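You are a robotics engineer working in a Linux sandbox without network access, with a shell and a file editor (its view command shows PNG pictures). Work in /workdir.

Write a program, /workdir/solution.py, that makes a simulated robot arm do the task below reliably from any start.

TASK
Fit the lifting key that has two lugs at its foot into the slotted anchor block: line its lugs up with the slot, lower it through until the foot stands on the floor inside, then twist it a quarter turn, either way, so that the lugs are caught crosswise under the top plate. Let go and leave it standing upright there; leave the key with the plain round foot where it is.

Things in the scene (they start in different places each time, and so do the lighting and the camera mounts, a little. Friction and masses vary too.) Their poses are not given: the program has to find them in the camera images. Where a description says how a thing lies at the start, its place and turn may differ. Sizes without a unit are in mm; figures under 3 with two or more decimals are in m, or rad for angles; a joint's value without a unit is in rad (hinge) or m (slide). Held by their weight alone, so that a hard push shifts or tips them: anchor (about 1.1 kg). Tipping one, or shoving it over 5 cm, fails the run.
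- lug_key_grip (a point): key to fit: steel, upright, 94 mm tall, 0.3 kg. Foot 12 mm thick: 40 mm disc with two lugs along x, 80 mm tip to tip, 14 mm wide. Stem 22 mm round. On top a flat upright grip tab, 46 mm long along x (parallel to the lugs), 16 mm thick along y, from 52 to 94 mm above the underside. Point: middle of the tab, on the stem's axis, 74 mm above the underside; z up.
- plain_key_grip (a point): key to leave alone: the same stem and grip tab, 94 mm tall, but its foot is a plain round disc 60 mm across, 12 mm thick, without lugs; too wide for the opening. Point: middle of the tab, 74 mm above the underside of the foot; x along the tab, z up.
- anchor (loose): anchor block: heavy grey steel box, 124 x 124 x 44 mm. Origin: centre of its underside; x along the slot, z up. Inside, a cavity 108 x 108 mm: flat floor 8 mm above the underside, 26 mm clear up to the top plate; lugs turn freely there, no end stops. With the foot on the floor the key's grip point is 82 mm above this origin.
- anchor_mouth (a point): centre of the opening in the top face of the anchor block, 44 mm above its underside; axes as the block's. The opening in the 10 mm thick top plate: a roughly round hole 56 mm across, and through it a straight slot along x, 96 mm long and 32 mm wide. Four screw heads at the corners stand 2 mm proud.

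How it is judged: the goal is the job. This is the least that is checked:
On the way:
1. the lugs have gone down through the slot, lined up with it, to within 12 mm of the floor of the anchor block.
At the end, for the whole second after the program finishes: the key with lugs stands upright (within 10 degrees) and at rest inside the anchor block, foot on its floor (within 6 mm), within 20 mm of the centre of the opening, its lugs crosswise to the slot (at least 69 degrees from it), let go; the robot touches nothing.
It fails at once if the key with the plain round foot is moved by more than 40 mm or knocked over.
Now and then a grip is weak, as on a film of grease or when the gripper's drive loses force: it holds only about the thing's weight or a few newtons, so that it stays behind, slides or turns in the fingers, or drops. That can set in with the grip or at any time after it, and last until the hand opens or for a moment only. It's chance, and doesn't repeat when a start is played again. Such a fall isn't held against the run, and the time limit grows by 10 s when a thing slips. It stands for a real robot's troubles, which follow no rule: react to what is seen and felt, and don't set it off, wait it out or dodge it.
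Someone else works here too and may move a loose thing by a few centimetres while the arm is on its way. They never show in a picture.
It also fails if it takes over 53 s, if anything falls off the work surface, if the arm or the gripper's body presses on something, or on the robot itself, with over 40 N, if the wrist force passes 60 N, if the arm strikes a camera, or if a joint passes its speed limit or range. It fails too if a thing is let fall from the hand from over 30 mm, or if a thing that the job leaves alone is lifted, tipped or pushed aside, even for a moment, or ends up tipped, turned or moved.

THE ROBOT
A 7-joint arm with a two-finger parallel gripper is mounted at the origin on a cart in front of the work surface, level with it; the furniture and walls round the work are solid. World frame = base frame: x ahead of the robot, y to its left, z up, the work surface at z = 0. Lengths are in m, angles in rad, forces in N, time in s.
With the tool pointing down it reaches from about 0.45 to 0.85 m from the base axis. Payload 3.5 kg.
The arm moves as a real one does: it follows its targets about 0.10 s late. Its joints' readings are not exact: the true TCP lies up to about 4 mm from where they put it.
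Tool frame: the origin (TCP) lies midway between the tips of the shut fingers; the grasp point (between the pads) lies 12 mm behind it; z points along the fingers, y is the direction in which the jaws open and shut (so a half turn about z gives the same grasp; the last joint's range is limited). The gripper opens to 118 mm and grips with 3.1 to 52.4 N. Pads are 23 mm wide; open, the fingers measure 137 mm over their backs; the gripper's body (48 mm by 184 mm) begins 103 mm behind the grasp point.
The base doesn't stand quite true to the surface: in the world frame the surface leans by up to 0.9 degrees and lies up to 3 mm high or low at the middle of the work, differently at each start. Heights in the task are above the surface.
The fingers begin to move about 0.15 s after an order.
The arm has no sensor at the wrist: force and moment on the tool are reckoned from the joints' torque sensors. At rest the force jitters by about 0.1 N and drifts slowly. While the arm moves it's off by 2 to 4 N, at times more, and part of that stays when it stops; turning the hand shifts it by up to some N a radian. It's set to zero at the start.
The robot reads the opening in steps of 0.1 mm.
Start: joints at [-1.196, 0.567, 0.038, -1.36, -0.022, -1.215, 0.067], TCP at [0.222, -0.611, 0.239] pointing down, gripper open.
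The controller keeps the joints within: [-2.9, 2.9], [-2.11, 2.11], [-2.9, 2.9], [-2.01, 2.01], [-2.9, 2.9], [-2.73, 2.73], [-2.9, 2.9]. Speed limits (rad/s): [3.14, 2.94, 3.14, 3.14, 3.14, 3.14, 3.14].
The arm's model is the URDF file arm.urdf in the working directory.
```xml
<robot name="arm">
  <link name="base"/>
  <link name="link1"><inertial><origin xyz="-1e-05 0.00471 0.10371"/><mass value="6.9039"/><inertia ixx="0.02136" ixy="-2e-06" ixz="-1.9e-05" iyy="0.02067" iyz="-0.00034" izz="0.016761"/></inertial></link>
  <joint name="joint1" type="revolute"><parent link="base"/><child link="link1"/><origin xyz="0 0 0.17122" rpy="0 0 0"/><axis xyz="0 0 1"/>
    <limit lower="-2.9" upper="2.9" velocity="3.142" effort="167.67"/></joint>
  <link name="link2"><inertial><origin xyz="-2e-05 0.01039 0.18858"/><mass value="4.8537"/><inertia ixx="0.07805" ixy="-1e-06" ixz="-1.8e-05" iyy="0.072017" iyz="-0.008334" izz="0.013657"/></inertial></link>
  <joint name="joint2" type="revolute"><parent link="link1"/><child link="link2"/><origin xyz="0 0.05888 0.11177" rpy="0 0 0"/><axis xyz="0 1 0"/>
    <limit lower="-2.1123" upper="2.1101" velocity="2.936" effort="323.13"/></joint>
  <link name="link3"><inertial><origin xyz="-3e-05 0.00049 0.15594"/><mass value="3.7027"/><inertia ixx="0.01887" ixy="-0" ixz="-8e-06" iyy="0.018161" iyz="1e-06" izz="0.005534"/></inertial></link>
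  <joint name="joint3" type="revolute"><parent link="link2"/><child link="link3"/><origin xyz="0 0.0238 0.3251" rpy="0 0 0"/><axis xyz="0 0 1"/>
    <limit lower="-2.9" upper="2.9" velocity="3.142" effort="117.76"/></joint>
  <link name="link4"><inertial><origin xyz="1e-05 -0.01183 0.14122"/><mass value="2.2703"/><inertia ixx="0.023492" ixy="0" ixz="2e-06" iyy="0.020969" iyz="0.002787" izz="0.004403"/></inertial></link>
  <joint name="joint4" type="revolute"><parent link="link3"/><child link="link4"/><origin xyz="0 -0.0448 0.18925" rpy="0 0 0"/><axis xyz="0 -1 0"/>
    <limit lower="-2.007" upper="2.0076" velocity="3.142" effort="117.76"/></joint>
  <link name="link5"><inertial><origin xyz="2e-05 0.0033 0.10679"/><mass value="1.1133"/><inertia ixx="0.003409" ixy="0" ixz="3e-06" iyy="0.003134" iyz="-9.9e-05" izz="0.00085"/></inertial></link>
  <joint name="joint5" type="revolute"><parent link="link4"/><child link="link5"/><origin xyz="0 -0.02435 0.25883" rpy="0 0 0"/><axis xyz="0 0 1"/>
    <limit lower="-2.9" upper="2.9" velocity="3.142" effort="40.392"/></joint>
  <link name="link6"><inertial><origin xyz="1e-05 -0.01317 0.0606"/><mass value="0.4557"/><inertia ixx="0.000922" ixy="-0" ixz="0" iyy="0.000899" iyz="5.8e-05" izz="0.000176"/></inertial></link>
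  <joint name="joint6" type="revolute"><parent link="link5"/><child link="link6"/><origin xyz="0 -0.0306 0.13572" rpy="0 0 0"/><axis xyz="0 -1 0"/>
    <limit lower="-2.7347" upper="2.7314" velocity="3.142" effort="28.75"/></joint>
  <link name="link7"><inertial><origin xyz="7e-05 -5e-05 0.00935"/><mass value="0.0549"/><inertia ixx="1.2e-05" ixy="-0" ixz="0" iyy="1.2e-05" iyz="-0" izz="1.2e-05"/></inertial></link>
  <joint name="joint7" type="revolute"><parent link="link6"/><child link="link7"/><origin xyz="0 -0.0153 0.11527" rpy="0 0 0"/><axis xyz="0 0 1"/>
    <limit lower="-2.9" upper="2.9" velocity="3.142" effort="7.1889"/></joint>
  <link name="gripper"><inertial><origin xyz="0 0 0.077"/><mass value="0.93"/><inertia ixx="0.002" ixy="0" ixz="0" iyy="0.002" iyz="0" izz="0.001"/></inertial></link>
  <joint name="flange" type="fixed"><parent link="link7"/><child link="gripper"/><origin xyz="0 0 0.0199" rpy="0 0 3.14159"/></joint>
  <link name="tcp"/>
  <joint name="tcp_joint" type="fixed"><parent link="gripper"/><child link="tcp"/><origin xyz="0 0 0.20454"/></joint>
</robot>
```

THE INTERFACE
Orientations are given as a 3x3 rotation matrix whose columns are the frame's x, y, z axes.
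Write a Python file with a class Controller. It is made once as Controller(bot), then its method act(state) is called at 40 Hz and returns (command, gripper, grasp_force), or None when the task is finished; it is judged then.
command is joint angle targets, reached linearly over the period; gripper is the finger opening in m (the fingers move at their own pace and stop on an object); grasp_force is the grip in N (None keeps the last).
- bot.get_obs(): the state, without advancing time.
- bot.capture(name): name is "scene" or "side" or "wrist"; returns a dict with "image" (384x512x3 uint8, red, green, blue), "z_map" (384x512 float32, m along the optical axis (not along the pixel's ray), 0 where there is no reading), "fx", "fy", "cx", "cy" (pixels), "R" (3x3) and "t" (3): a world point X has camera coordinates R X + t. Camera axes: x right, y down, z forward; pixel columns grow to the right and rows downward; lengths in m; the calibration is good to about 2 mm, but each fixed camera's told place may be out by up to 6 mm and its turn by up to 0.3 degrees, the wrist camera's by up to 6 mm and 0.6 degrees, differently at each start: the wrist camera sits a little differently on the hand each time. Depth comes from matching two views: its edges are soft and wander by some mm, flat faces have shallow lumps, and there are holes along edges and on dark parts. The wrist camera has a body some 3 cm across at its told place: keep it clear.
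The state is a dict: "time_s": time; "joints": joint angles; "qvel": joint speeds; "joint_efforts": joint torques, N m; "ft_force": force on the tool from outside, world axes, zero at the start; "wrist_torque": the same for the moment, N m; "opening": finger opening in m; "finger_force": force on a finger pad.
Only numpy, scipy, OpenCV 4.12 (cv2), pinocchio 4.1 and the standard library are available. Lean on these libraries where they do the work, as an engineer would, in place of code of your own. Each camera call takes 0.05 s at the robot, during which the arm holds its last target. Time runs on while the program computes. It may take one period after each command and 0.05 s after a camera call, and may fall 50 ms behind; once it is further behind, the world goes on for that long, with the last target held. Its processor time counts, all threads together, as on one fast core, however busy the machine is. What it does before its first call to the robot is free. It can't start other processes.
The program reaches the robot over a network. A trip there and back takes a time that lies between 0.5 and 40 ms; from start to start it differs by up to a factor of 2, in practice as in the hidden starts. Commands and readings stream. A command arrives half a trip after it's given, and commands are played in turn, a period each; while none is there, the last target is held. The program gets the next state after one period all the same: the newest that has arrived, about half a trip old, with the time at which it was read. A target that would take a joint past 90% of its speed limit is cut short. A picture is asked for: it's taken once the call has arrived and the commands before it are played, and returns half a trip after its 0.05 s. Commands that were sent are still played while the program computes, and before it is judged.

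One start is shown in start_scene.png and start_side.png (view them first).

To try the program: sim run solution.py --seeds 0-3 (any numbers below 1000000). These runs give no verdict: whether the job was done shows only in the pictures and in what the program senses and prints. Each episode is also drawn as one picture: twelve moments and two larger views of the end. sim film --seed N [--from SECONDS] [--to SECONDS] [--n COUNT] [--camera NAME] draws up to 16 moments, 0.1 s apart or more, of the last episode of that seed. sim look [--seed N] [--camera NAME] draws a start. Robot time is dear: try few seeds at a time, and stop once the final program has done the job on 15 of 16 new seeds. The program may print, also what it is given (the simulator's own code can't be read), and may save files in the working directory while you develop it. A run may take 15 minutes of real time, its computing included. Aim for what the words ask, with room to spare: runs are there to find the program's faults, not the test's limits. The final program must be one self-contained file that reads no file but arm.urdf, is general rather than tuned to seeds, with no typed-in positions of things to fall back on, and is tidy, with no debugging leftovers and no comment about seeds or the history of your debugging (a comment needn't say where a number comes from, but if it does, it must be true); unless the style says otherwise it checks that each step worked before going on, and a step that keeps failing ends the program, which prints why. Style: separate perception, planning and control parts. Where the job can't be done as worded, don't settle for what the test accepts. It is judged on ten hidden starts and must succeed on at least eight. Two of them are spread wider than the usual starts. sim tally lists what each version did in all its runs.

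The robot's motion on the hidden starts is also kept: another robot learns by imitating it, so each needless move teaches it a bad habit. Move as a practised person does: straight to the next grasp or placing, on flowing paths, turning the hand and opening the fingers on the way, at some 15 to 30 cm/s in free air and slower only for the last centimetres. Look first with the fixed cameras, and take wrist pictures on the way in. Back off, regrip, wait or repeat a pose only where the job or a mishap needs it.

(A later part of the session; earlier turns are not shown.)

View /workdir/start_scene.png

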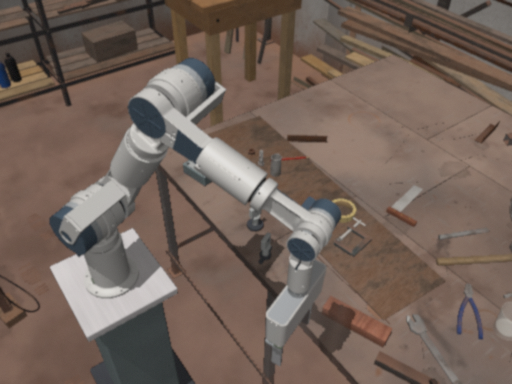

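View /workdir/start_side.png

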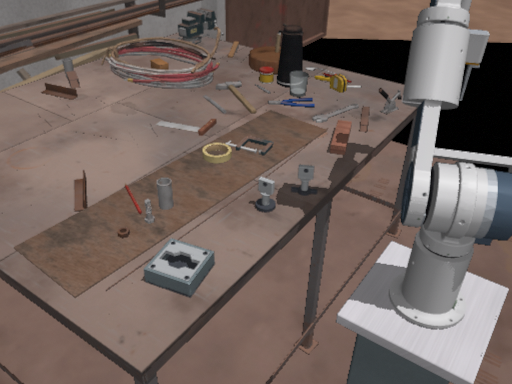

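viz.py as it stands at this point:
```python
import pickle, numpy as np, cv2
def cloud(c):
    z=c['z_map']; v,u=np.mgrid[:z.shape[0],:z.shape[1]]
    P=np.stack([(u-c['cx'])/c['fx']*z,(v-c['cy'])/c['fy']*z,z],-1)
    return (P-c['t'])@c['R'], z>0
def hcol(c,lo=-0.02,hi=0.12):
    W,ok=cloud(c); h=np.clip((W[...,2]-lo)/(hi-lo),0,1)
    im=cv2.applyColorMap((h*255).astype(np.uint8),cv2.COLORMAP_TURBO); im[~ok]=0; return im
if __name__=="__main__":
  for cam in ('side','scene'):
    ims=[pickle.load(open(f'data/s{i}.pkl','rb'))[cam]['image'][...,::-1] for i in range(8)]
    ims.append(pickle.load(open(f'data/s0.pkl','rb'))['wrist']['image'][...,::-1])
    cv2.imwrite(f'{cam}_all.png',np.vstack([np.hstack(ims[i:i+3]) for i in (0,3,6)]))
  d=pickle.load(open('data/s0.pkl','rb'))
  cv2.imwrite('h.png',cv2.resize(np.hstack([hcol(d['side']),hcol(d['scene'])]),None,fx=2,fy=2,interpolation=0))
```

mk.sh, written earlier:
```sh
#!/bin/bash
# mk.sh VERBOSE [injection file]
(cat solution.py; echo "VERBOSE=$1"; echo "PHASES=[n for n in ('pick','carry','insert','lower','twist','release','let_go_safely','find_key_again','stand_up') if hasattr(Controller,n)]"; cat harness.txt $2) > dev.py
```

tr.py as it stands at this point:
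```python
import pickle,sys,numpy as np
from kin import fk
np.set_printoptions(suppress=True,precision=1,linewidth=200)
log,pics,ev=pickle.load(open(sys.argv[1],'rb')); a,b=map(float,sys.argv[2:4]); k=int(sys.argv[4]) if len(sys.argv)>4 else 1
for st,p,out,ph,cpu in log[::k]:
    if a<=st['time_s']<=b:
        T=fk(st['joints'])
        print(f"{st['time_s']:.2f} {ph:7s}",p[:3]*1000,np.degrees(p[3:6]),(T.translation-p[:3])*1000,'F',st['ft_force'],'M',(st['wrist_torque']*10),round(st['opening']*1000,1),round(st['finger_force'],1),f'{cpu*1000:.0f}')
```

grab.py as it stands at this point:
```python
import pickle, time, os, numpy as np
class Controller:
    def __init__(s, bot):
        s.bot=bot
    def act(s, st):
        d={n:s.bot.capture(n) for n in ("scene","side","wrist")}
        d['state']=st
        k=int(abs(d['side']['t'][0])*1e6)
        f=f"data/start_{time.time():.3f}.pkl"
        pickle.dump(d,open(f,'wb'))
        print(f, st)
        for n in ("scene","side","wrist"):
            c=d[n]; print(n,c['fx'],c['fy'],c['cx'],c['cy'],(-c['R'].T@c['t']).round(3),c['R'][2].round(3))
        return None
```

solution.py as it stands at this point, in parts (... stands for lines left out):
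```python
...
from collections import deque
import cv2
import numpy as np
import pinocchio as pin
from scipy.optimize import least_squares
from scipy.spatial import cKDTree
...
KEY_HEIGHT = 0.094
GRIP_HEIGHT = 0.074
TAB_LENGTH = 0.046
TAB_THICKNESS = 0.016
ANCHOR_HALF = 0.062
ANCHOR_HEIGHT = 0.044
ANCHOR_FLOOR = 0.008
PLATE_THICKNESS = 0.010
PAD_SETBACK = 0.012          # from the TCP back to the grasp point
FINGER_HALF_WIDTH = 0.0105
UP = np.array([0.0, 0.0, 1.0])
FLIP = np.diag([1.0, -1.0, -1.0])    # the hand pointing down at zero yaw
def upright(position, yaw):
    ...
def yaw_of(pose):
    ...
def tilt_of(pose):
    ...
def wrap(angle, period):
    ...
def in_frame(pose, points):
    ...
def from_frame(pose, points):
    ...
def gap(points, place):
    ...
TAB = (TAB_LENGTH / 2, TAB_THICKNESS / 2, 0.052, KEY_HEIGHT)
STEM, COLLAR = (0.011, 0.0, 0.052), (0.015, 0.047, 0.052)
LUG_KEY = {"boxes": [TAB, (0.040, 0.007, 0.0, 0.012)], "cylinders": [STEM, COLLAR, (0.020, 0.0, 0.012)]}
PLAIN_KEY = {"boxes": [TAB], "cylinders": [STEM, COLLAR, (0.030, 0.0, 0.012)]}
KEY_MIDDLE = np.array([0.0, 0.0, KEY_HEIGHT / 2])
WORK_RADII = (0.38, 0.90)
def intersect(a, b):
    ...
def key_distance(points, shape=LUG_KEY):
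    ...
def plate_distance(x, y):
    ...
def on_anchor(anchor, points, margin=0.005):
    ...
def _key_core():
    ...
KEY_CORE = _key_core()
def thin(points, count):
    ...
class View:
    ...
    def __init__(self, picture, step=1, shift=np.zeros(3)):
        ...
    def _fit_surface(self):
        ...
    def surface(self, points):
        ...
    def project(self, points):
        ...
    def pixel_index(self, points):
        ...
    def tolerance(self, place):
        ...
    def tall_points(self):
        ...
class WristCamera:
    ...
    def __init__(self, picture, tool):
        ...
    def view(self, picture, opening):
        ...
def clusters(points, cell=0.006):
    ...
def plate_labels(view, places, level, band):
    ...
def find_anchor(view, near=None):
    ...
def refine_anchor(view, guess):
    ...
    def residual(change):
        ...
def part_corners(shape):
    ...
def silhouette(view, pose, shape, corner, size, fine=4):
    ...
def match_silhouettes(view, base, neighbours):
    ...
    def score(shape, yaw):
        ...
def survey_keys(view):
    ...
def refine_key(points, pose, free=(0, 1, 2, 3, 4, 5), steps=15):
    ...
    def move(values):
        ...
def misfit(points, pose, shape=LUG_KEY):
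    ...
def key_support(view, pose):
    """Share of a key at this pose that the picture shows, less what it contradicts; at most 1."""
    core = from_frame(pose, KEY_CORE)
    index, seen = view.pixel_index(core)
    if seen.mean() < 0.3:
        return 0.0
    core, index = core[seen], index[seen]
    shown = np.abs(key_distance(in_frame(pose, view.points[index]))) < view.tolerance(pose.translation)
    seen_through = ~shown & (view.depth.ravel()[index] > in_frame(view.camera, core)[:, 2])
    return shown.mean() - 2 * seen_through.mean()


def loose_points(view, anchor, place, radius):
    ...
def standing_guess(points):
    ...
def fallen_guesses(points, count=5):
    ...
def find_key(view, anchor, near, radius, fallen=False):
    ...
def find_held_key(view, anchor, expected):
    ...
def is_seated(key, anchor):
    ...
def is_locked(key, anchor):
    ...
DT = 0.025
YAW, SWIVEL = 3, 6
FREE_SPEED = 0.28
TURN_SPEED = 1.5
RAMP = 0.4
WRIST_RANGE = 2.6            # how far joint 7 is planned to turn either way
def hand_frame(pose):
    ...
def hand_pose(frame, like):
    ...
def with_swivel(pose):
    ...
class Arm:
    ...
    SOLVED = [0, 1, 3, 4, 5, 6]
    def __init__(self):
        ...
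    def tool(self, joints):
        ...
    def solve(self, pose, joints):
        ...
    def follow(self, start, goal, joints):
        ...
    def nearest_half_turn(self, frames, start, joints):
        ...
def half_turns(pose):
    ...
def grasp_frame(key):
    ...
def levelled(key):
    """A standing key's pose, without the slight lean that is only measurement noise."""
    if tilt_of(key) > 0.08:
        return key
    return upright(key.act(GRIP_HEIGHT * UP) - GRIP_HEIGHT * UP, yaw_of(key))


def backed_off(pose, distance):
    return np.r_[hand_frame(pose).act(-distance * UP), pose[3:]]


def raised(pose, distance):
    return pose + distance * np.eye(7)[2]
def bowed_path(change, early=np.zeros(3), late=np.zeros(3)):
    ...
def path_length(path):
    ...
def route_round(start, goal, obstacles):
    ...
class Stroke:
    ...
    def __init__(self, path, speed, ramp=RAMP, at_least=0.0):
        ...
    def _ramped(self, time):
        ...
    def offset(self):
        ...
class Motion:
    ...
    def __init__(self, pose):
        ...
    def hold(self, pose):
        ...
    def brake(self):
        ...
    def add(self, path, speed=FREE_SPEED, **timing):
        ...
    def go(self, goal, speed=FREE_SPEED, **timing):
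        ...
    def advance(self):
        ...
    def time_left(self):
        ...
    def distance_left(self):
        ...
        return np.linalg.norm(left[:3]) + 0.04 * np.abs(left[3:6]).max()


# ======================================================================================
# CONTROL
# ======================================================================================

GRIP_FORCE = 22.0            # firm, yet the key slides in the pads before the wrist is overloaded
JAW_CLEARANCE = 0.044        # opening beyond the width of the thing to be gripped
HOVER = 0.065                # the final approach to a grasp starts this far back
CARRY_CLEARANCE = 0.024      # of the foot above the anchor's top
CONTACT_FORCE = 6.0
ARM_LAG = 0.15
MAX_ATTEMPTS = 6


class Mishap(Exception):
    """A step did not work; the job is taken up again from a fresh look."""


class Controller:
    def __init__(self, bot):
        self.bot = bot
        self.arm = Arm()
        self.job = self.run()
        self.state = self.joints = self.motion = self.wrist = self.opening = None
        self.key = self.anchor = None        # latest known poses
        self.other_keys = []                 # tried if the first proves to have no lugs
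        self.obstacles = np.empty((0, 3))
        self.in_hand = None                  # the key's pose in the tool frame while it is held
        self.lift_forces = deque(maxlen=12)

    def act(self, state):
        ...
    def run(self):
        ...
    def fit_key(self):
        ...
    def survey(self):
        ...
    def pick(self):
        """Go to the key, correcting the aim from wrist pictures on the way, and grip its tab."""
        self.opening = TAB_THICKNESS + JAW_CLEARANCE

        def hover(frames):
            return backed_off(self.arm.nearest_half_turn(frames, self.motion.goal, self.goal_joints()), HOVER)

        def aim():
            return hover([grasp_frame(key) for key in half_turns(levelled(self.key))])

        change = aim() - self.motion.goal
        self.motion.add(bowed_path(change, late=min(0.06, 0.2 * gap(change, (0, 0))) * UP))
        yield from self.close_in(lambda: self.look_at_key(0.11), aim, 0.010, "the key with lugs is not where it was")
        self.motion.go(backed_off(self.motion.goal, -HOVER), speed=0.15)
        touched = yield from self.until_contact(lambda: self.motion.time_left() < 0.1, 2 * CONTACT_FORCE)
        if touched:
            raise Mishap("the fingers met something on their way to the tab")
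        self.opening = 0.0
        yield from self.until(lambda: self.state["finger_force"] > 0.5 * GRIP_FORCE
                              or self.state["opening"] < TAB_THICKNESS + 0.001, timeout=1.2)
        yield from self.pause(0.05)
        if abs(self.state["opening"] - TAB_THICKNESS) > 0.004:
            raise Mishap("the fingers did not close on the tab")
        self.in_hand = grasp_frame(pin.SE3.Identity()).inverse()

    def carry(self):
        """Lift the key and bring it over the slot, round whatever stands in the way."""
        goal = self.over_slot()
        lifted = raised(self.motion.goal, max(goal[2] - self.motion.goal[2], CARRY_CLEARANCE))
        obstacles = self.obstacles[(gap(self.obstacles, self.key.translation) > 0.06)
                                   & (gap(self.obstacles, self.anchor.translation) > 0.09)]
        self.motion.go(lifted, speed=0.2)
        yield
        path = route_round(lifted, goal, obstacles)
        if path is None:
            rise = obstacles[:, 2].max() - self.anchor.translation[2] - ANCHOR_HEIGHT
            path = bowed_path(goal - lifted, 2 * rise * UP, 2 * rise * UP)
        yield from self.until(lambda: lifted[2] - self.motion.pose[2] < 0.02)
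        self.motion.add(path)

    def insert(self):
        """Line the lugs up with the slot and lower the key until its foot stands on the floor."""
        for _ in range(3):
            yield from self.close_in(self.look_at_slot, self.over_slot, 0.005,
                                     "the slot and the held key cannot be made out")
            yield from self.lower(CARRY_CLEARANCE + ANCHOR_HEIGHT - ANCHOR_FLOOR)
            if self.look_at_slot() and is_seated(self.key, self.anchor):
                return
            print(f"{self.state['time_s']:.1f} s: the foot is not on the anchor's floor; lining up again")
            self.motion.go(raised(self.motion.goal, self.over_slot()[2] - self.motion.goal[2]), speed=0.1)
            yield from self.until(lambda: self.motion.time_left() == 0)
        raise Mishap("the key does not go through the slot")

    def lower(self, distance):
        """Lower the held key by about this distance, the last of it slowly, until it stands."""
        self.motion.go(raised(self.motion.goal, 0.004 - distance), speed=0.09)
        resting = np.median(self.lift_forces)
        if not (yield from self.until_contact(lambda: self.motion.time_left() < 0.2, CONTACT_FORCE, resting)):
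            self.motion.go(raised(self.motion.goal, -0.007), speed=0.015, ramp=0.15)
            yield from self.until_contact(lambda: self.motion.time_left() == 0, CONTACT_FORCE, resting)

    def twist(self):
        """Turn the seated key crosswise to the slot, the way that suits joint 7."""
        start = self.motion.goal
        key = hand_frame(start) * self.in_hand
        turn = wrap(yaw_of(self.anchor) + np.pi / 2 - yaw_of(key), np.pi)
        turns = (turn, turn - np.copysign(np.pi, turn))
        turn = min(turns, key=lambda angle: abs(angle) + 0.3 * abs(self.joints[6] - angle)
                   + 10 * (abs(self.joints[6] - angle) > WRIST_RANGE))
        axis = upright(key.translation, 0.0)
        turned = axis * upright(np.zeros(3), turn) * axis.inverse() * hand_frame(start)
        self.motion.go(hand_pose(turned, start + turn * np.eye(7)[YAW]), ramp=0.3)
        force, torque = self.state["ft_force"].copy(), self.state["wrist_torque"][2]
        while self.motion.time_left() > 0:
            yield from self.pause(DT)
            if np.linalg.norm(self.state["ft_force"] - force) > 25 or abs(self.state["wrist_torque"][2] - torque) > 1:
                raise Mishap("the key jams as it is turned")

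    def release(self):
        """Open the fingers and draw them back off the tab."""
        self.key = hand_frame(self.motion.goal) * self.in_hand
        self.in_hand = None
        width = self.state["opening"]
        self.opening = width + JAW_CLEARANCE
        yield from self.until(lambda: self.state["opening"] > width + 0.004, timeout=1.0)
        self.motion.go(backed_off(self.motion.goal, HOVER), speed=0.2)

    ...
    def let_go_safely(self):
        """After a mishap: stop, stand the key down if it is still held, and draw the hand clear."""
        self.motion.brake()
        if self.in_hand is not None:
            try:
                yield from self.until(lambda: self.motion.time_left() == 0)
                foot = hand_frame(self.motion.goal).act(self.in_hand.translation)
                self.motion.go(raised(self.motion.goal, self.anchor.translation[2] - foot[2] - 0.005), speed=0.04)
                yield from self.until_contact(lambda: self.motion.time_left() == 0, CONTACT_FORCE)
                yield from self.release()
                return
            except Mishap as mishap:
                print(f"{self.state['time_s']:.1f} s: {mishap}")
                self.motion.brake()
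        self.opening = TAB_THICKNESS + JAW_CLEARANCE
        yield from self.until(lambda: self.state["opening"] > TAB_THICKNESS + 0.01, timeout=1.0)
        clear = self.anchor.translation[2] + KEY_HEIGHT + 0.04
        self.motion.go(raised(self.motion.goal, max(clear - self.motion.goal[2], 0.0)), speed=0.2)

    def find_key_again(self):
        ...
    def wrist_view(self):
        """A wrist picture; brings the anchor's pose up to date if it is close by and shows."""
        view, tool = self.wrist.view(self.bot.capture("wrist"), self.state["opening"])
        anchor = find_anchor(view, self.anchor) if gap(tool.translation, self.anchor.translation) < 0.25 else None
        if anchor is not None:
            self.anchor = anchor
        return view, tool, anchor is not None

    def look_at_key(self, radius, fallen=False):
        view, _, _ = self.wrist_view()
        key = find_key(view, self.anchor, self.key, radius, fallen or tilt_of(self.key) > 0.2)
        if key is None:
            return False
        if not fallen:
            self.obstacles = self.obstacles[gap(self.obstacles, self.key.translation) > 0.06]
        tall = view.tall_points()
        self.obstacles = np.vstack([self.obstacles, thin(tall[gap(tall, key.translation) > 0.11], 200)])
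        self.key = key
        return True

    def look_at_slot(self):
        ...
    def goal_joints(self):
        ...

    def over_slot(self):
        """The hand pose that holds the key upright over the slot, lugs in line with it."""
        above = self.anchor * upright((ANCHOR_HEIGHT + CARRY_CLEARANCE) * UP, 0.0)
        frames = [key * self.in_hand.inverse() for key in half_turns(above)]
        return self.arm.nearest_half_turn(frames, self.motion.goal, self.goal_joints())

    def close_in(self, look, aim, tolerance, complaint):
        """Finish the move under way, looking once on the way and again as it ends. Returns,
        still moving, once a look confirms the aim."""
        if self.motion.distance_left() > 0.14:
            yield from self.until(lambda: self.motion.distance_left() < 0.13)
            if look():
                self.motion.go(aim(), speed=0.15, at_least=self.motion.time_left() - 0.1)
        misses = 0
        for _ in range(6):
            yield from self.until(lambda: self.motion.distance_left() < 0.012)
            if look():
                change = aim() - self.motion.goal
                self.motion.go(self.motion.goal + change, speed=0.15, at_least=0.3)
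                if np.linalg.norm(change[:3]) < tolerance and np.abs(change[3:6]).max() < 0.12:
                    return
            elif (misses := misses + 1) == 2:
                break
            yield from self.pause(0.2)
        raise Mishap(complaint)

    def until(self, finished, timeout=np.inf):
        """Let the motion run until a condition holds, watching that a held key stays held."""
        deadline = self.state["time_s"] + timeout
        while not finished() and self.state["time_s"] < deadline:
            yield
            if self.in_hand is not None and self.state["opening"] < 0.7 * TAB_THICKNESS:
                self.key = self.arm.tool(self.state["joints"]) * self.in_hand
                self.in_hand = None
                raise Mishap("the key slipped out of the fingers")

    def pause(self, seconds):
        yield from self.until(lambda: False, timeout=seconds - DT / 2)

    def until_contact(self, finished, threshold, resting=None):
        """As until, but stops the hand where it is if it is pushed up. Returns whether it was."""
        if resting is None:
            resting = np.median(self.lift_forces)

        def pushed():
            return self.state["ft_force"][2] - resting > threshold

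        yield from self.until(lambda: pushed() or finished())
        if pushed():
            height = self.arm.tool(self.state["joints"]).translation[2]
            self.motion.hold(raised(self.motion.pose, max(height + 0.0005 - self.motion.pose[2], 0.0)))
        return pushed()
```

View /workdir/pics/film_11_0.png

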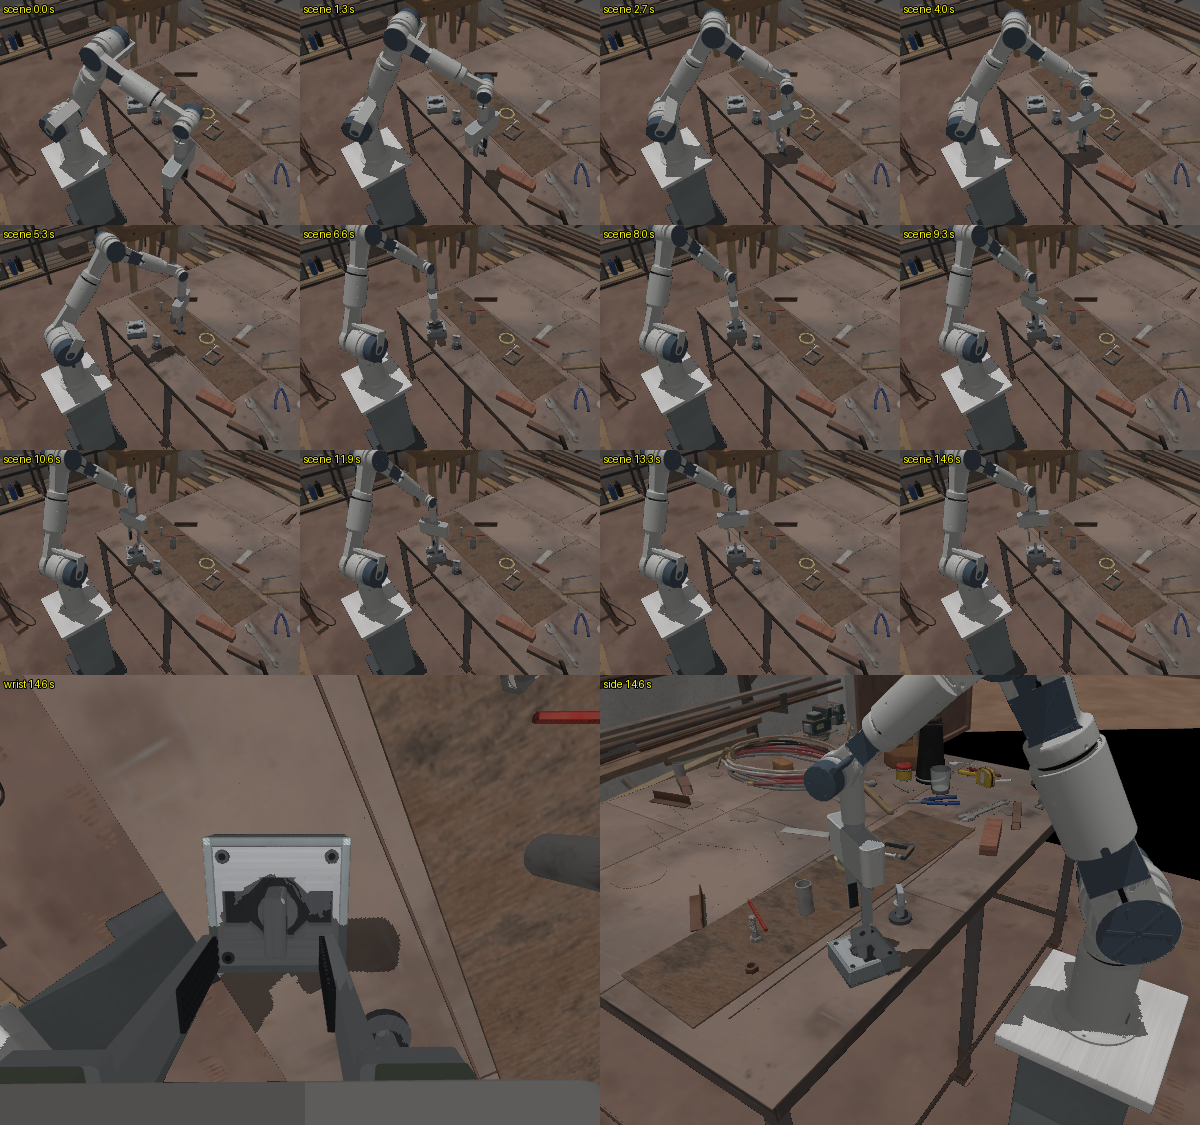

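```bash
cd /workdir; cat > pv.py <<'E'
import sys; from viz import *
log,pics,ev=pickle.load(open(sys.argv[1],'rb'))
w=[pics[int(i)] for i in sys.argv[2:]] or pics
ims=[]
for n,st,c,k in w:
    a=c['image'][...,::-1].copy(); cv2.putText(a,f"{st['time_s']:.2f}",(5,20),0,.7,(0,255,255),2); ims.append(np.vstack([a,hcol(c,-.01,.14)]))
while len(ims)%4 and len(ims)>4: ims.append(ims[0]*0)
cv2.imwrite('h.png',np.vstack([np.hstack(ims[i:i+4]) for i in range(0,len(ims),4)]))
E
python3 pv.py data/run_19015092.pkl 2 3 5 6
```

View /workdir/h.png

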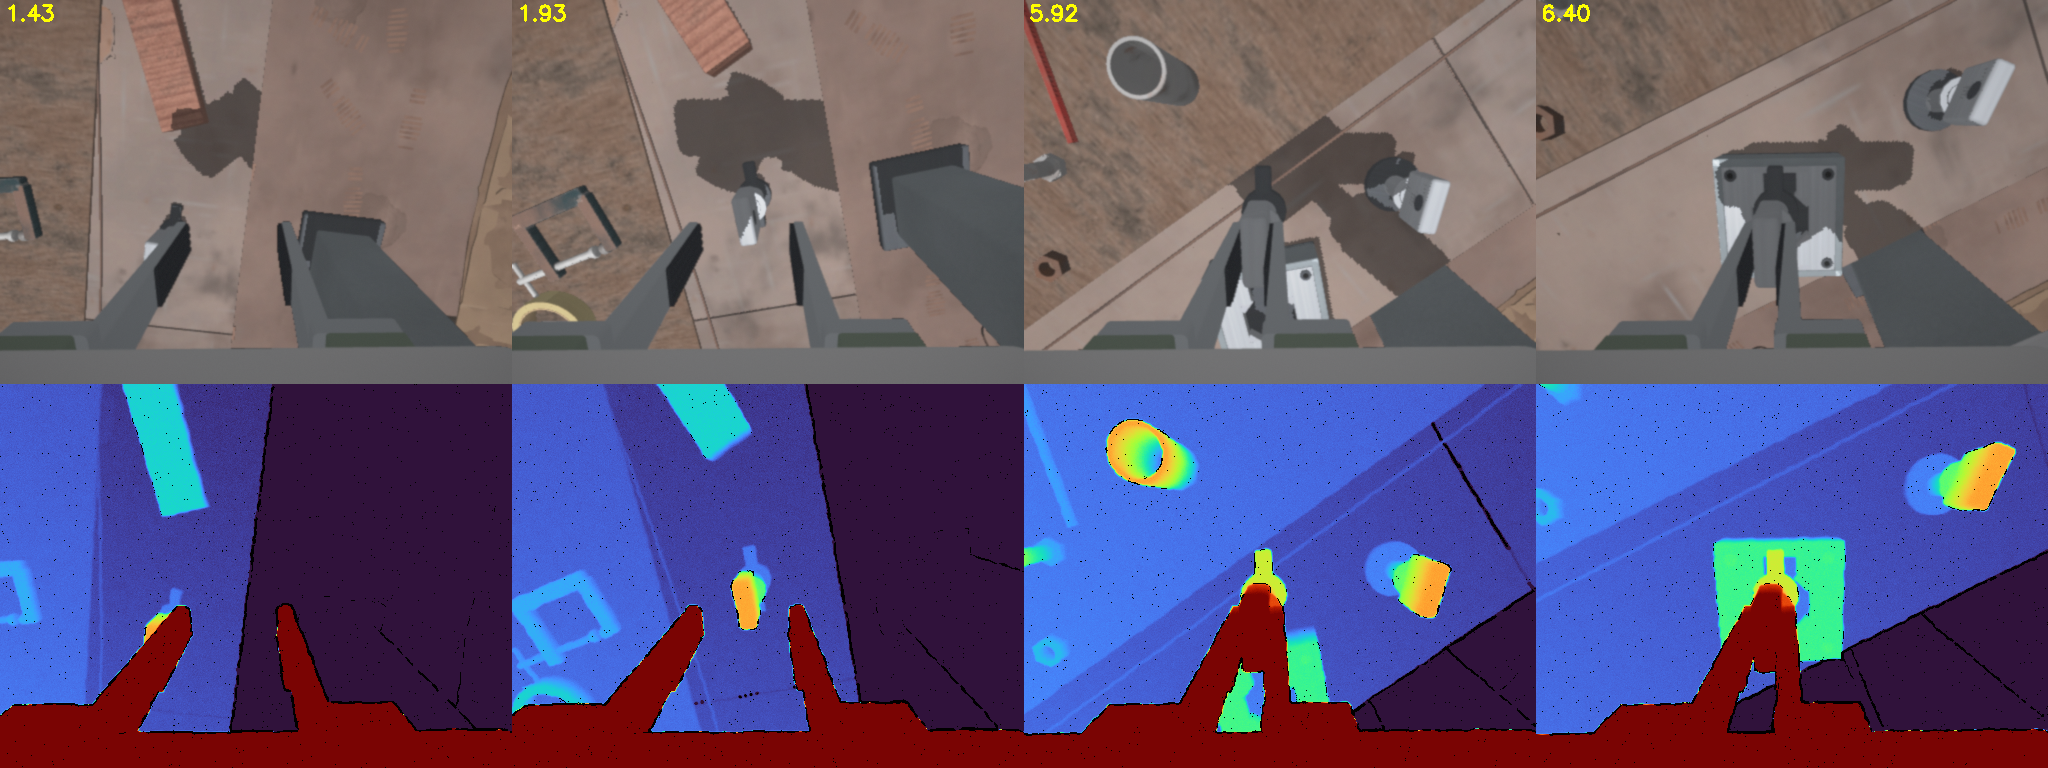

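```bash
cd /workdir; cat > ed.py <<'E'
def edit(pairs,f='solution.py'):
    s=open(f).read()
    for a,b in pairs:
        if isinstance(a,tuple):
            i=s.index(a[0]); j=s.index(a[1],i); s=s[:i]+b+s[j:]
        else:
            assert s.count(a)==1,(s.count(a),a); s=s.replace(a,b)
    open(f,'w').write(s)
E
python3 - <<'E'
from ed import edit
edit([
("    if seen.mean() < 0.3:\n        return 0.0","    if seen.mean() < 0.55:\n        return 0.0"),
("GRIP_FORCE = 22.0 ","GRIP_FORCE = 16.0 "),
("CONTACT_FORCE = 6.0\n","CONTACT_FORCE = 6.0\nEASE_OFF = 0.002             # after a touch, so that the stiff arm does not go on pressing\n"),
("        self.lift_forces = deque(maxlen=12)\n","        self.lift_forces = deque(maxlen=12)\n        self.free_force = 0.0                # the upward force read while nothing was touched\n"),
('''        yield from self.close_in(lambda: self.look_at_key(0.11), aim, 0.010, "the key with lugs is not where it was")
        self.motion.go(backed_off(self.motion.goal, -HOVER), speed=0.15)
        touched = yield from self.until_contact(lambda: self.motion.time_left() < 0.1, 2 * CONTACT_FORCE)
        if touched:
''','''        yield from self.close_in(self.key, lambda: self.look_at_key(0.11), aim, "the key with lugs is not where it was")
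        self.motion.go(backed_off(self.motion.goal, -HOVER), speed=0.13)
        self.tare()
        if (yield from self.until_contact(lambda: self.motion.time_left() < 0.2, 1.5 * CONTACT_FORCE)):
'''),
('''self.close_in(self.look_at_slot, self.over_slot, 0.005,
''','''self.close_in(self.anchor, self.look_at_slot, self.over_slot,
'''),
(("        resting = np.median(self.lift_forces)\n        if not","    def twist"),'''        self.tare()
        if not (yield from self.until_contact(lambda: self.motion.time_left() < 0.2)):
            self.motion.go(raised(self.motion.goal, -0.009), speed=0.013, ramp=0.15)
            yield from self.until_contact(lambda: self.motion.time_left() == 0)

'''),
(("        force, torque = self.state","    def release"),'''        force = self.state["ft_force"].copy()
        while self.motion.time_left() > 0.1:
            yield from self.pause(DT)
            if self.pushed_up(CONTACT_FORCE) and self.motion.goal[2] < start[2] + 0.003:
                self.motion.go(raised(self.motion.goal, 0.0002))
            if np.linalg.norm(self.state["ft_force"] - force) > 30:
                raise Mishap("the key jams as it is turned")

'''),
('''                self.motion.go(raised(self.motion.goal, self.anchor.translation[2] - foot[2] - 0.005), speed=0.04)
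                yield from self.until_contact(lambda: self.motion.time_left() == 0, CONTACT_FORCE)
''','''                self.motion.go(raised(self.motion.goal, self.anchor.translation[2] - foot[2] - 0.008), speed=0.03)
                yield from self.until_contact(lambda: self.motion.time_left() == 0)
'''),
("        self.motion.go(lifted, speed=0.2)\n        yield\n","        self.motion.go(lifted, speed=0.2)\n        yield from self.pause(DT)\n"),
('''        view, _, _ = self.wrist_view()
''','''        view, _, _ = self.wrist_view()
'''),
('''            self.anchor = anchor
        return view''','''            self.anchor, self.heights_checked = anchor, True
        return view'''),
('''        if not fallen:
            self.obstacles =''','''        if not self.heights_checked:
            # The fixed camera that placed both things is out by much the same height for each.
            error = key.translation[2] - self.key.translation[2]
            self.anchor = upright(self.anchor.translation + error * UP, yaw_of(self.anchor))
            self.heights_checked = True
        if not fallen:
            self.obstacles ='''),
("        self.other_keys = []  ","        self.heights_checked = False         # by the wrist camera\n        self.other_keys = []  "),
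("        frames = [key * self.in_hand.inverse() for key in half_turns(above)]\n",
 "        frames = [key * squared(self.in_hand).inverse() for key in half_turns(above)]\n"),
("def backed_off(",'''def squared(in_hand):
    """The held key's pose in the tool frame, without a swing too slight to be worth tilting the hand for."""
    return pin.SE3(FLIP, in_hand.translation) if in_hand.rotation[2, 2] < -np.cos(0.035) else in_hand


def backed_off('''),
(("    def close_in","    def until("),'''    def close_in(self, target, look, aim, complaint):
        """Finish the move under way, looking once on the way, as soon as the fingers do not hide
        the target, and again as the move ends. Returns, still moving, once the aim is good."""
        def in_view():
            ahead = self.arm.tool(self.state["joints"]).actInv(target.translation)[0] > -0.05
            return ahead and self.motion.distance_left() < 0.13

        yield from self.until(lambda: in_view() or self.motion.distance_left() < 0.06)
        if self.motion.distance_left() >= 0.06 and look():
            self.motion.go(aim(), speed=0.15, at_least=self.motion.time_left() - 0.1)
        misses = 0
        for _ in range(6):
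            yield from self.until(lambda: self.motion.distance_left() < 0.012)
            if look():
                change = aim() - self.motion.goal
                self.motion.go(self.motion.goal + change, speed=0.15, at_least=0.3)
                if np.linalg.norm(change[:3]) < 0.014 and np.abs(change[3:6]).max() < 0.15:
                    return
            elif (misses := misses + 1) == 3:
                break
            yield from self.pause(0.2)
        raise Mishap(complaint)

'''),
])
s=open('solution.py').read()
s=s[:s.index("    def until_contact")]+'''    def tare(self):
        self.free_force = np.median(self.lift_forces)

    def pushed_up(self, threshold):
        return self.state["ft_force"][2] - self.free_force > threshold

    def until_contact(self, finished, threshold=CONTACT_FORCE):
        """As until, but stops the hand where it is if it is pushed up. Returns whether it was."""
        yield from self.until(lambda: self.pushed_up(threshold) or finished())
        if not self.pushed_up(threshold):
            return False
        height = self.arm.tool(self.state["joints"]).translation[2]
        self.motion.hold(raised(self.motion.pose, height + EASE_OFF - self.motion.pose[2]))
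        return True
'''
open('solution.py','w').write(s)
E
sed -i 's/^import pickle, time, os/import pickle, time, os\nnp.set_printoptions(suppress=True)/' harness.txt
./mk.sh 1; sim run dev.py --seeds 2-7 | grep -v -E '^    [0-9.]+ (pick|carry|insert|lower|twist|release)$'
```

```text
seed 2: ran (13.74 s, 0.11 s of it while the program computed)
  peaks (forces smoothed over 0.04 s; joint_speed as a share of its limit): {'wrist_N': 22.62, 'joint_speed': 0.48}; upsets: ['lug_key was moved 19 mm at 1.8 s']
  printed:
    4.1 s: the key slipped out of the fingers
    Done: the key stands locked in the anchor.
    data/run_19142541.pkl final [0.1 0.3 8.1] -93 1.2 anchor [ 0.517  0.157 -0.001] pics 10
    0.00    survey True K [ 498.7 -259.8  -10.1] yaw 150 tilt 0.0 A [519.6 168.4  -5.5] yaw 159 tilt 0.0 H None
    1.67    look_at_key True K [ 492.3 -272.7   -6.2] yaw 149 tilt 0.6 A [519.6 168.4  -1.5] yaw 159 tilt 0.0 H None
    2.16    look_at_key True K [ 508.  -282.3   -5.8] yaw 150 tilt 0.5 A [519.6 168.4  -1.5] yaw 159 tilt 0.0 H None
    2.42    look_at_key True K [ 506.9 -281.8   -5.7] yaw 149 tilt 1.0 A [519.6 168.4  -1.5] yaw 159 tilt 0.0 H None
    4.13 let_go_safely
    4.46 find_key_again
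    4.78    look_at_key True K [ 506.7 -282.9   -5.8] yaw 150 tilt 0.4 A [519.6 168.4  -1.5] yaw 159 tilt 0.0 H None
    4.89    look_at_key True K [ 506.6 -283.2   -5.7] yaw 146 tilt 0.6 A [519.6 168.4  -1.5] yaw 159 tilt 0.0 H None
    8.78    look_at_slot True K [538.9 147.6  67.1] yaw -22 tilt 0.9 A [515.4 156.5  -1.5] yaw 156 tilt 0.0 H [-0.9  0.6 61.9]
    10.17    look_at_slot True K [516.3 156.4   6.8] yaw -24 tilt 0.2 A [515.8 156.3  -1.5] yaw 155 tilt 0.0 H [-0.3  0.3 61.8]
    12.38    look_at_key True K [516.6 156.7   6.9] yaw 63 tilt 1.2 A [516.8 156.9  -1.2] yaw 156 tilt 0.0 H None
seed 3: ran (11.91 s, 0.13 s of it while the program computed)
  peaks (forces smoothed over 0.04 s; joint_speed as a share of its limit): {'wrist_N': 24.41, 'joint_speed': 0.48}; upsets: ['lug_key was moved 25 mm at 1.5 s']
  printed:
    Done: the key stands locked in the anchor.
    data/run_19132407.pkl final [-1.  -1.   8.1] 90 0.8 anchor [ 0.502  0.061 -0.   ] pics 8
    0.00    survey True K [ 509.8 -228.5    4.9] yaw 120 tilt 0.0 A [497.2  68.1   1.3] yaw 5 tilt 0.0 H None
    1.87    look_at_key True K [ 502.1 -245.8   -0.5] yaw 38 tilt 3.5 A [497.2  68.1  -4.1] yaw 5 tilt 0.0 H None
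    2.92    look_at_key True K [ 505.4 -220.    -1.4] yaw 117 tilt 1.1 A [497.2  68.1  -4.1] yaw 5 tilt 0.0 H None
    3.95    look_at_key True K [ 504.3 -220.2   -1.7] yaw 117 tilt 0.7 A [497.2  68.1  -4.1] yaw 5 tilt 0.0 H None
    7.03    look_at_slot True K [513.8  47.8  64.8] yaw -0 tilt 0.6 A [502.   60.5  -0.6] yaw 4 tilt 0.0 H [-0.2 -0.4 61.8]
    8.38    look_at_slot True K [503.6  60.5   7.8] yaw 4 tilt 0.8 A [502.5  60.   -0.7] yaw 4 tilt 0.0 H [ 1.2 -0.3 61.7]
    10.56    look_at_key True K [501.5  59.8   7.7] yaw 94 tilt 0.8 A [502.4  60.9  -0.4] yaw 4 tilt 0.0 H None
seed 4: ran (10.43 s, 0.11 s of it while the program computed)
  peaks (forces smoothed over 0.04 s; joint_speed as a share of its limit): {'wrist_N': 22.01, 'joint_speed': 0.48}
  printed:
    Done: the key stands locked in the anchor.
    data/run_19130554.pkl final [1.4 0.2 8.1] 88 0.2 anchor [ 0.548  0.191 -0.004] pics 8
    0.00    survey True K [484.6 -36.3  -4. ] yaw 15 tilt 0.0 A [544.6 195.3  -5.9] yaw 1 tilt 0.0 H None
    2.32    look_at_key True K [485.9 -42.1  -2.1] yaw 11 tilt 1.1 A [544.6 195.3  -4. ] yaw 1 tilt 0.0 H None
    2.77    look_at_key True K [486.8 -44.9  -2.4] yaw 11 tilt 1.6 A [544.6 195.3  -4. ] yaw 1 tilt 0.0 H None
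    5.04    look_at_slot True K [507.7  43.   67.2] yaw 7 tilt 0.7 A [547.5 189.6  -3.9] yaw 1 tilt 0.0 H [-1.1  0.6 61.5]
    5.55    look_at_slot True K [540.3 159.5  67. ] yaw 2 tilt 0.9 A [547.3 191.   -4.1] yaw 1 tilt 0.0 H [-1.4  0.5 61.5]
    6.90    look_at_slot True K [548.  191.6   4.4] yaw 1 tilt 0.8 A [548.5 191.   -4.1] yaw 1 tilt 0.0 H [-0.9 -0.  61.5]
    9.07    look_at_key True K [549.7 191.3   4.5] yaw 89 tilt 0.2 A [548.3 191.1  -3.6] yaw 1 tilt 0.0 H None
seed 5: ran (11.07 s, 0.12 s of it while the program computed)
  peaks (forces smoothed over 0.04 s; joint_speed as a share of its limit): {'wrist_N': 11.05, 'joint_speed': 0.48}
  printed:
    Done: the key stands locked in the anchor.
    data/run_19131104.pkl final [-0.8  0.9  8.1] -92 0.8 anchor [ 0.505  0.362 -0.001] pics 8
    0.00    survey True K [470.2 -85.6  -5. ] yaw 15 tilt 0.0 A [499.9 366.3   0.8] yaw 168 tilt 0.0 H None
    2.16    look_at_key True K [471.9 -90.2  -6.5] yaw 8 tilt 0.8 A [499.9 366.3  -0.7] yaw 168 tilt 0.0 H None
    2.61    look_at_key True K [470.8 -90.2  -6. ] yaw 7 tilt 0.9 A [499.9 366.3  -0.7] yaw 168 tilt 0.0 H None
    5.69    look_at_slot True K [490.1 214.7  70. ] yaw -6 tilt 0.3 A [505.2 360.   -1. ] yaw 167 tilt 0.0 H [-0.8 -0.3 61.4]
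    6.19    look_at_slot True K [503.7 332.2  69. ] yaw -12 tilt 0.0 A [503.8 361.2  -0.9] yaw 167 tilt 0.0 H [-0.5 -0.4 61.6]
    7.54    look_at_slot True K [503.8 361.2   7.8] yaw -13 tilt 0.2 A [504.2 361.   -0.5] yaw 167 tilt 0.0 H [-0.5 -0.1 61.5]
    9.72    look_at_key True K [505.2 360.7   7.5] yaw 75 tilt 0.8 A [504.6 361.7  -0.7] yaw 167 tilt 0.0 H None
seed 6: ran (10.56 s, 0.11 s of it while the program computed)
  peaks (forces smoothed over 0.04 s; joint_speed as a share of its limit): {'wrist_N': 18.96, 'joint_speed': 0.48}
  printed:
    Done: the key stands locked in the anchor.
    data/run_19143112.pkl final [-1.   1.8  8.2] -91 0.8 anchor [0.495 0.212 0.007] pics 8
    0.00    survey True K [ 447.2 -145.4    3.8] yaw 0 tilt 0.0 A [490.7 220.9   4.1] yaw 173 tilt 0.0 H None
    1.89    look_at_key True K [ 447.1 -156.6    6.5] yaw 177 tilt 0.6 A [490.7 220.9   6.9] yaw 173 tilt 0.0 H None
    2.37    look_at_key True K [ 446.4 -157.5    6.3] yaw -3 tilt 0.9 A [490.7 220.9   6.9] yaw 173 tilt 0.0 H None
    5.14    look_at_slot True K [471.7  67.7  77.3] yaw -6 tilt 1.1 A [494.3 210.8   6.7] yaw 172 tilt 0.0 H [-1.3 -0.6 61.6]
    5.65    look_at_slot True K [490.1 180.1  76.6] yaw -7 tilt 0.6 A [494.5 212.    6.4] yaw 172 tilt 0.0 H [-0.8 -0.1 61.7]
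    7.03    look_at_slot True K [494.5 212.3  14.7] yaw -8 tilt 0.9 A [494.2 212.    6.5] yaw 173 tilt 0.0 H [-1.1 -0.2 61.5]
    9.20    look_at_key True K [495.3 210.3  14.7] yaw 81 tilt 0.8 A [494.5 212.2   6.6] yaw 172 tilt 0.0 H None
seed 7: ran (10.85 s, 0.1 s of it while the program computed)
  peaks (forces smoothed over 0.04 s; joint_speed as a share of its limit): {'wrist_N': 21.84, 'joint_speed': 0.48}
  printed:
    Done: the key stands locked in the anchor.
    data/run_19142904.pkl final [1.1 0.2 8.2] -91 0.8 anchor [0.501 0.157 0.003] pics 6
    0.00    survey True K [ 539.2 -332.6    0.1] yaw 30 tilt 0.0 A [497.1 169.1   2.9] yaw 164 tilt 0.0 H None
    1.98    look_at_key True K [ 540.3 -341.7   -2.6] yaw 22 tilt 1.3 A [497.1 169.1   0.2] yaw 164 tilt 0.0 H None
    5.96    look_at_slot True K [515.7 151.3  69.6] yaw -21 tilt 0.9 A [499.6 157.4   3. ] yaw 164 tilt 0.0 H [-0.1  0.4 62. ]
    7.32    look_at_slot True K [500.  156.8  11.5] yaw -16 tilt 0.6 A [500.  157.    3.1] yaw 164 tilt 0.0 H [ 0.2  0.7 62. ]
    9.49    look_at_key True K [500.3 157.5  11.4] yaw 73 tilt 0.8 A [501.3 157.4   3.2] yaw 164 tilt 0.0 H None
seed 2 drawn, picture: /workdir/pics/film_17_2.png
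seed 3 drawn, picture: /workdir/pics/film_17_3.png
seed 4 drawn, picture: /workdir/pics/film_17_4.png
seed 5 drawn, picture: /workdir/pics/film_17_5.png
seed 6 drawn, picture: /workdir/pics/film_17_6.png
seed 7 drawn, picture: /workdir/pics/film_17_7.png
6 run
```

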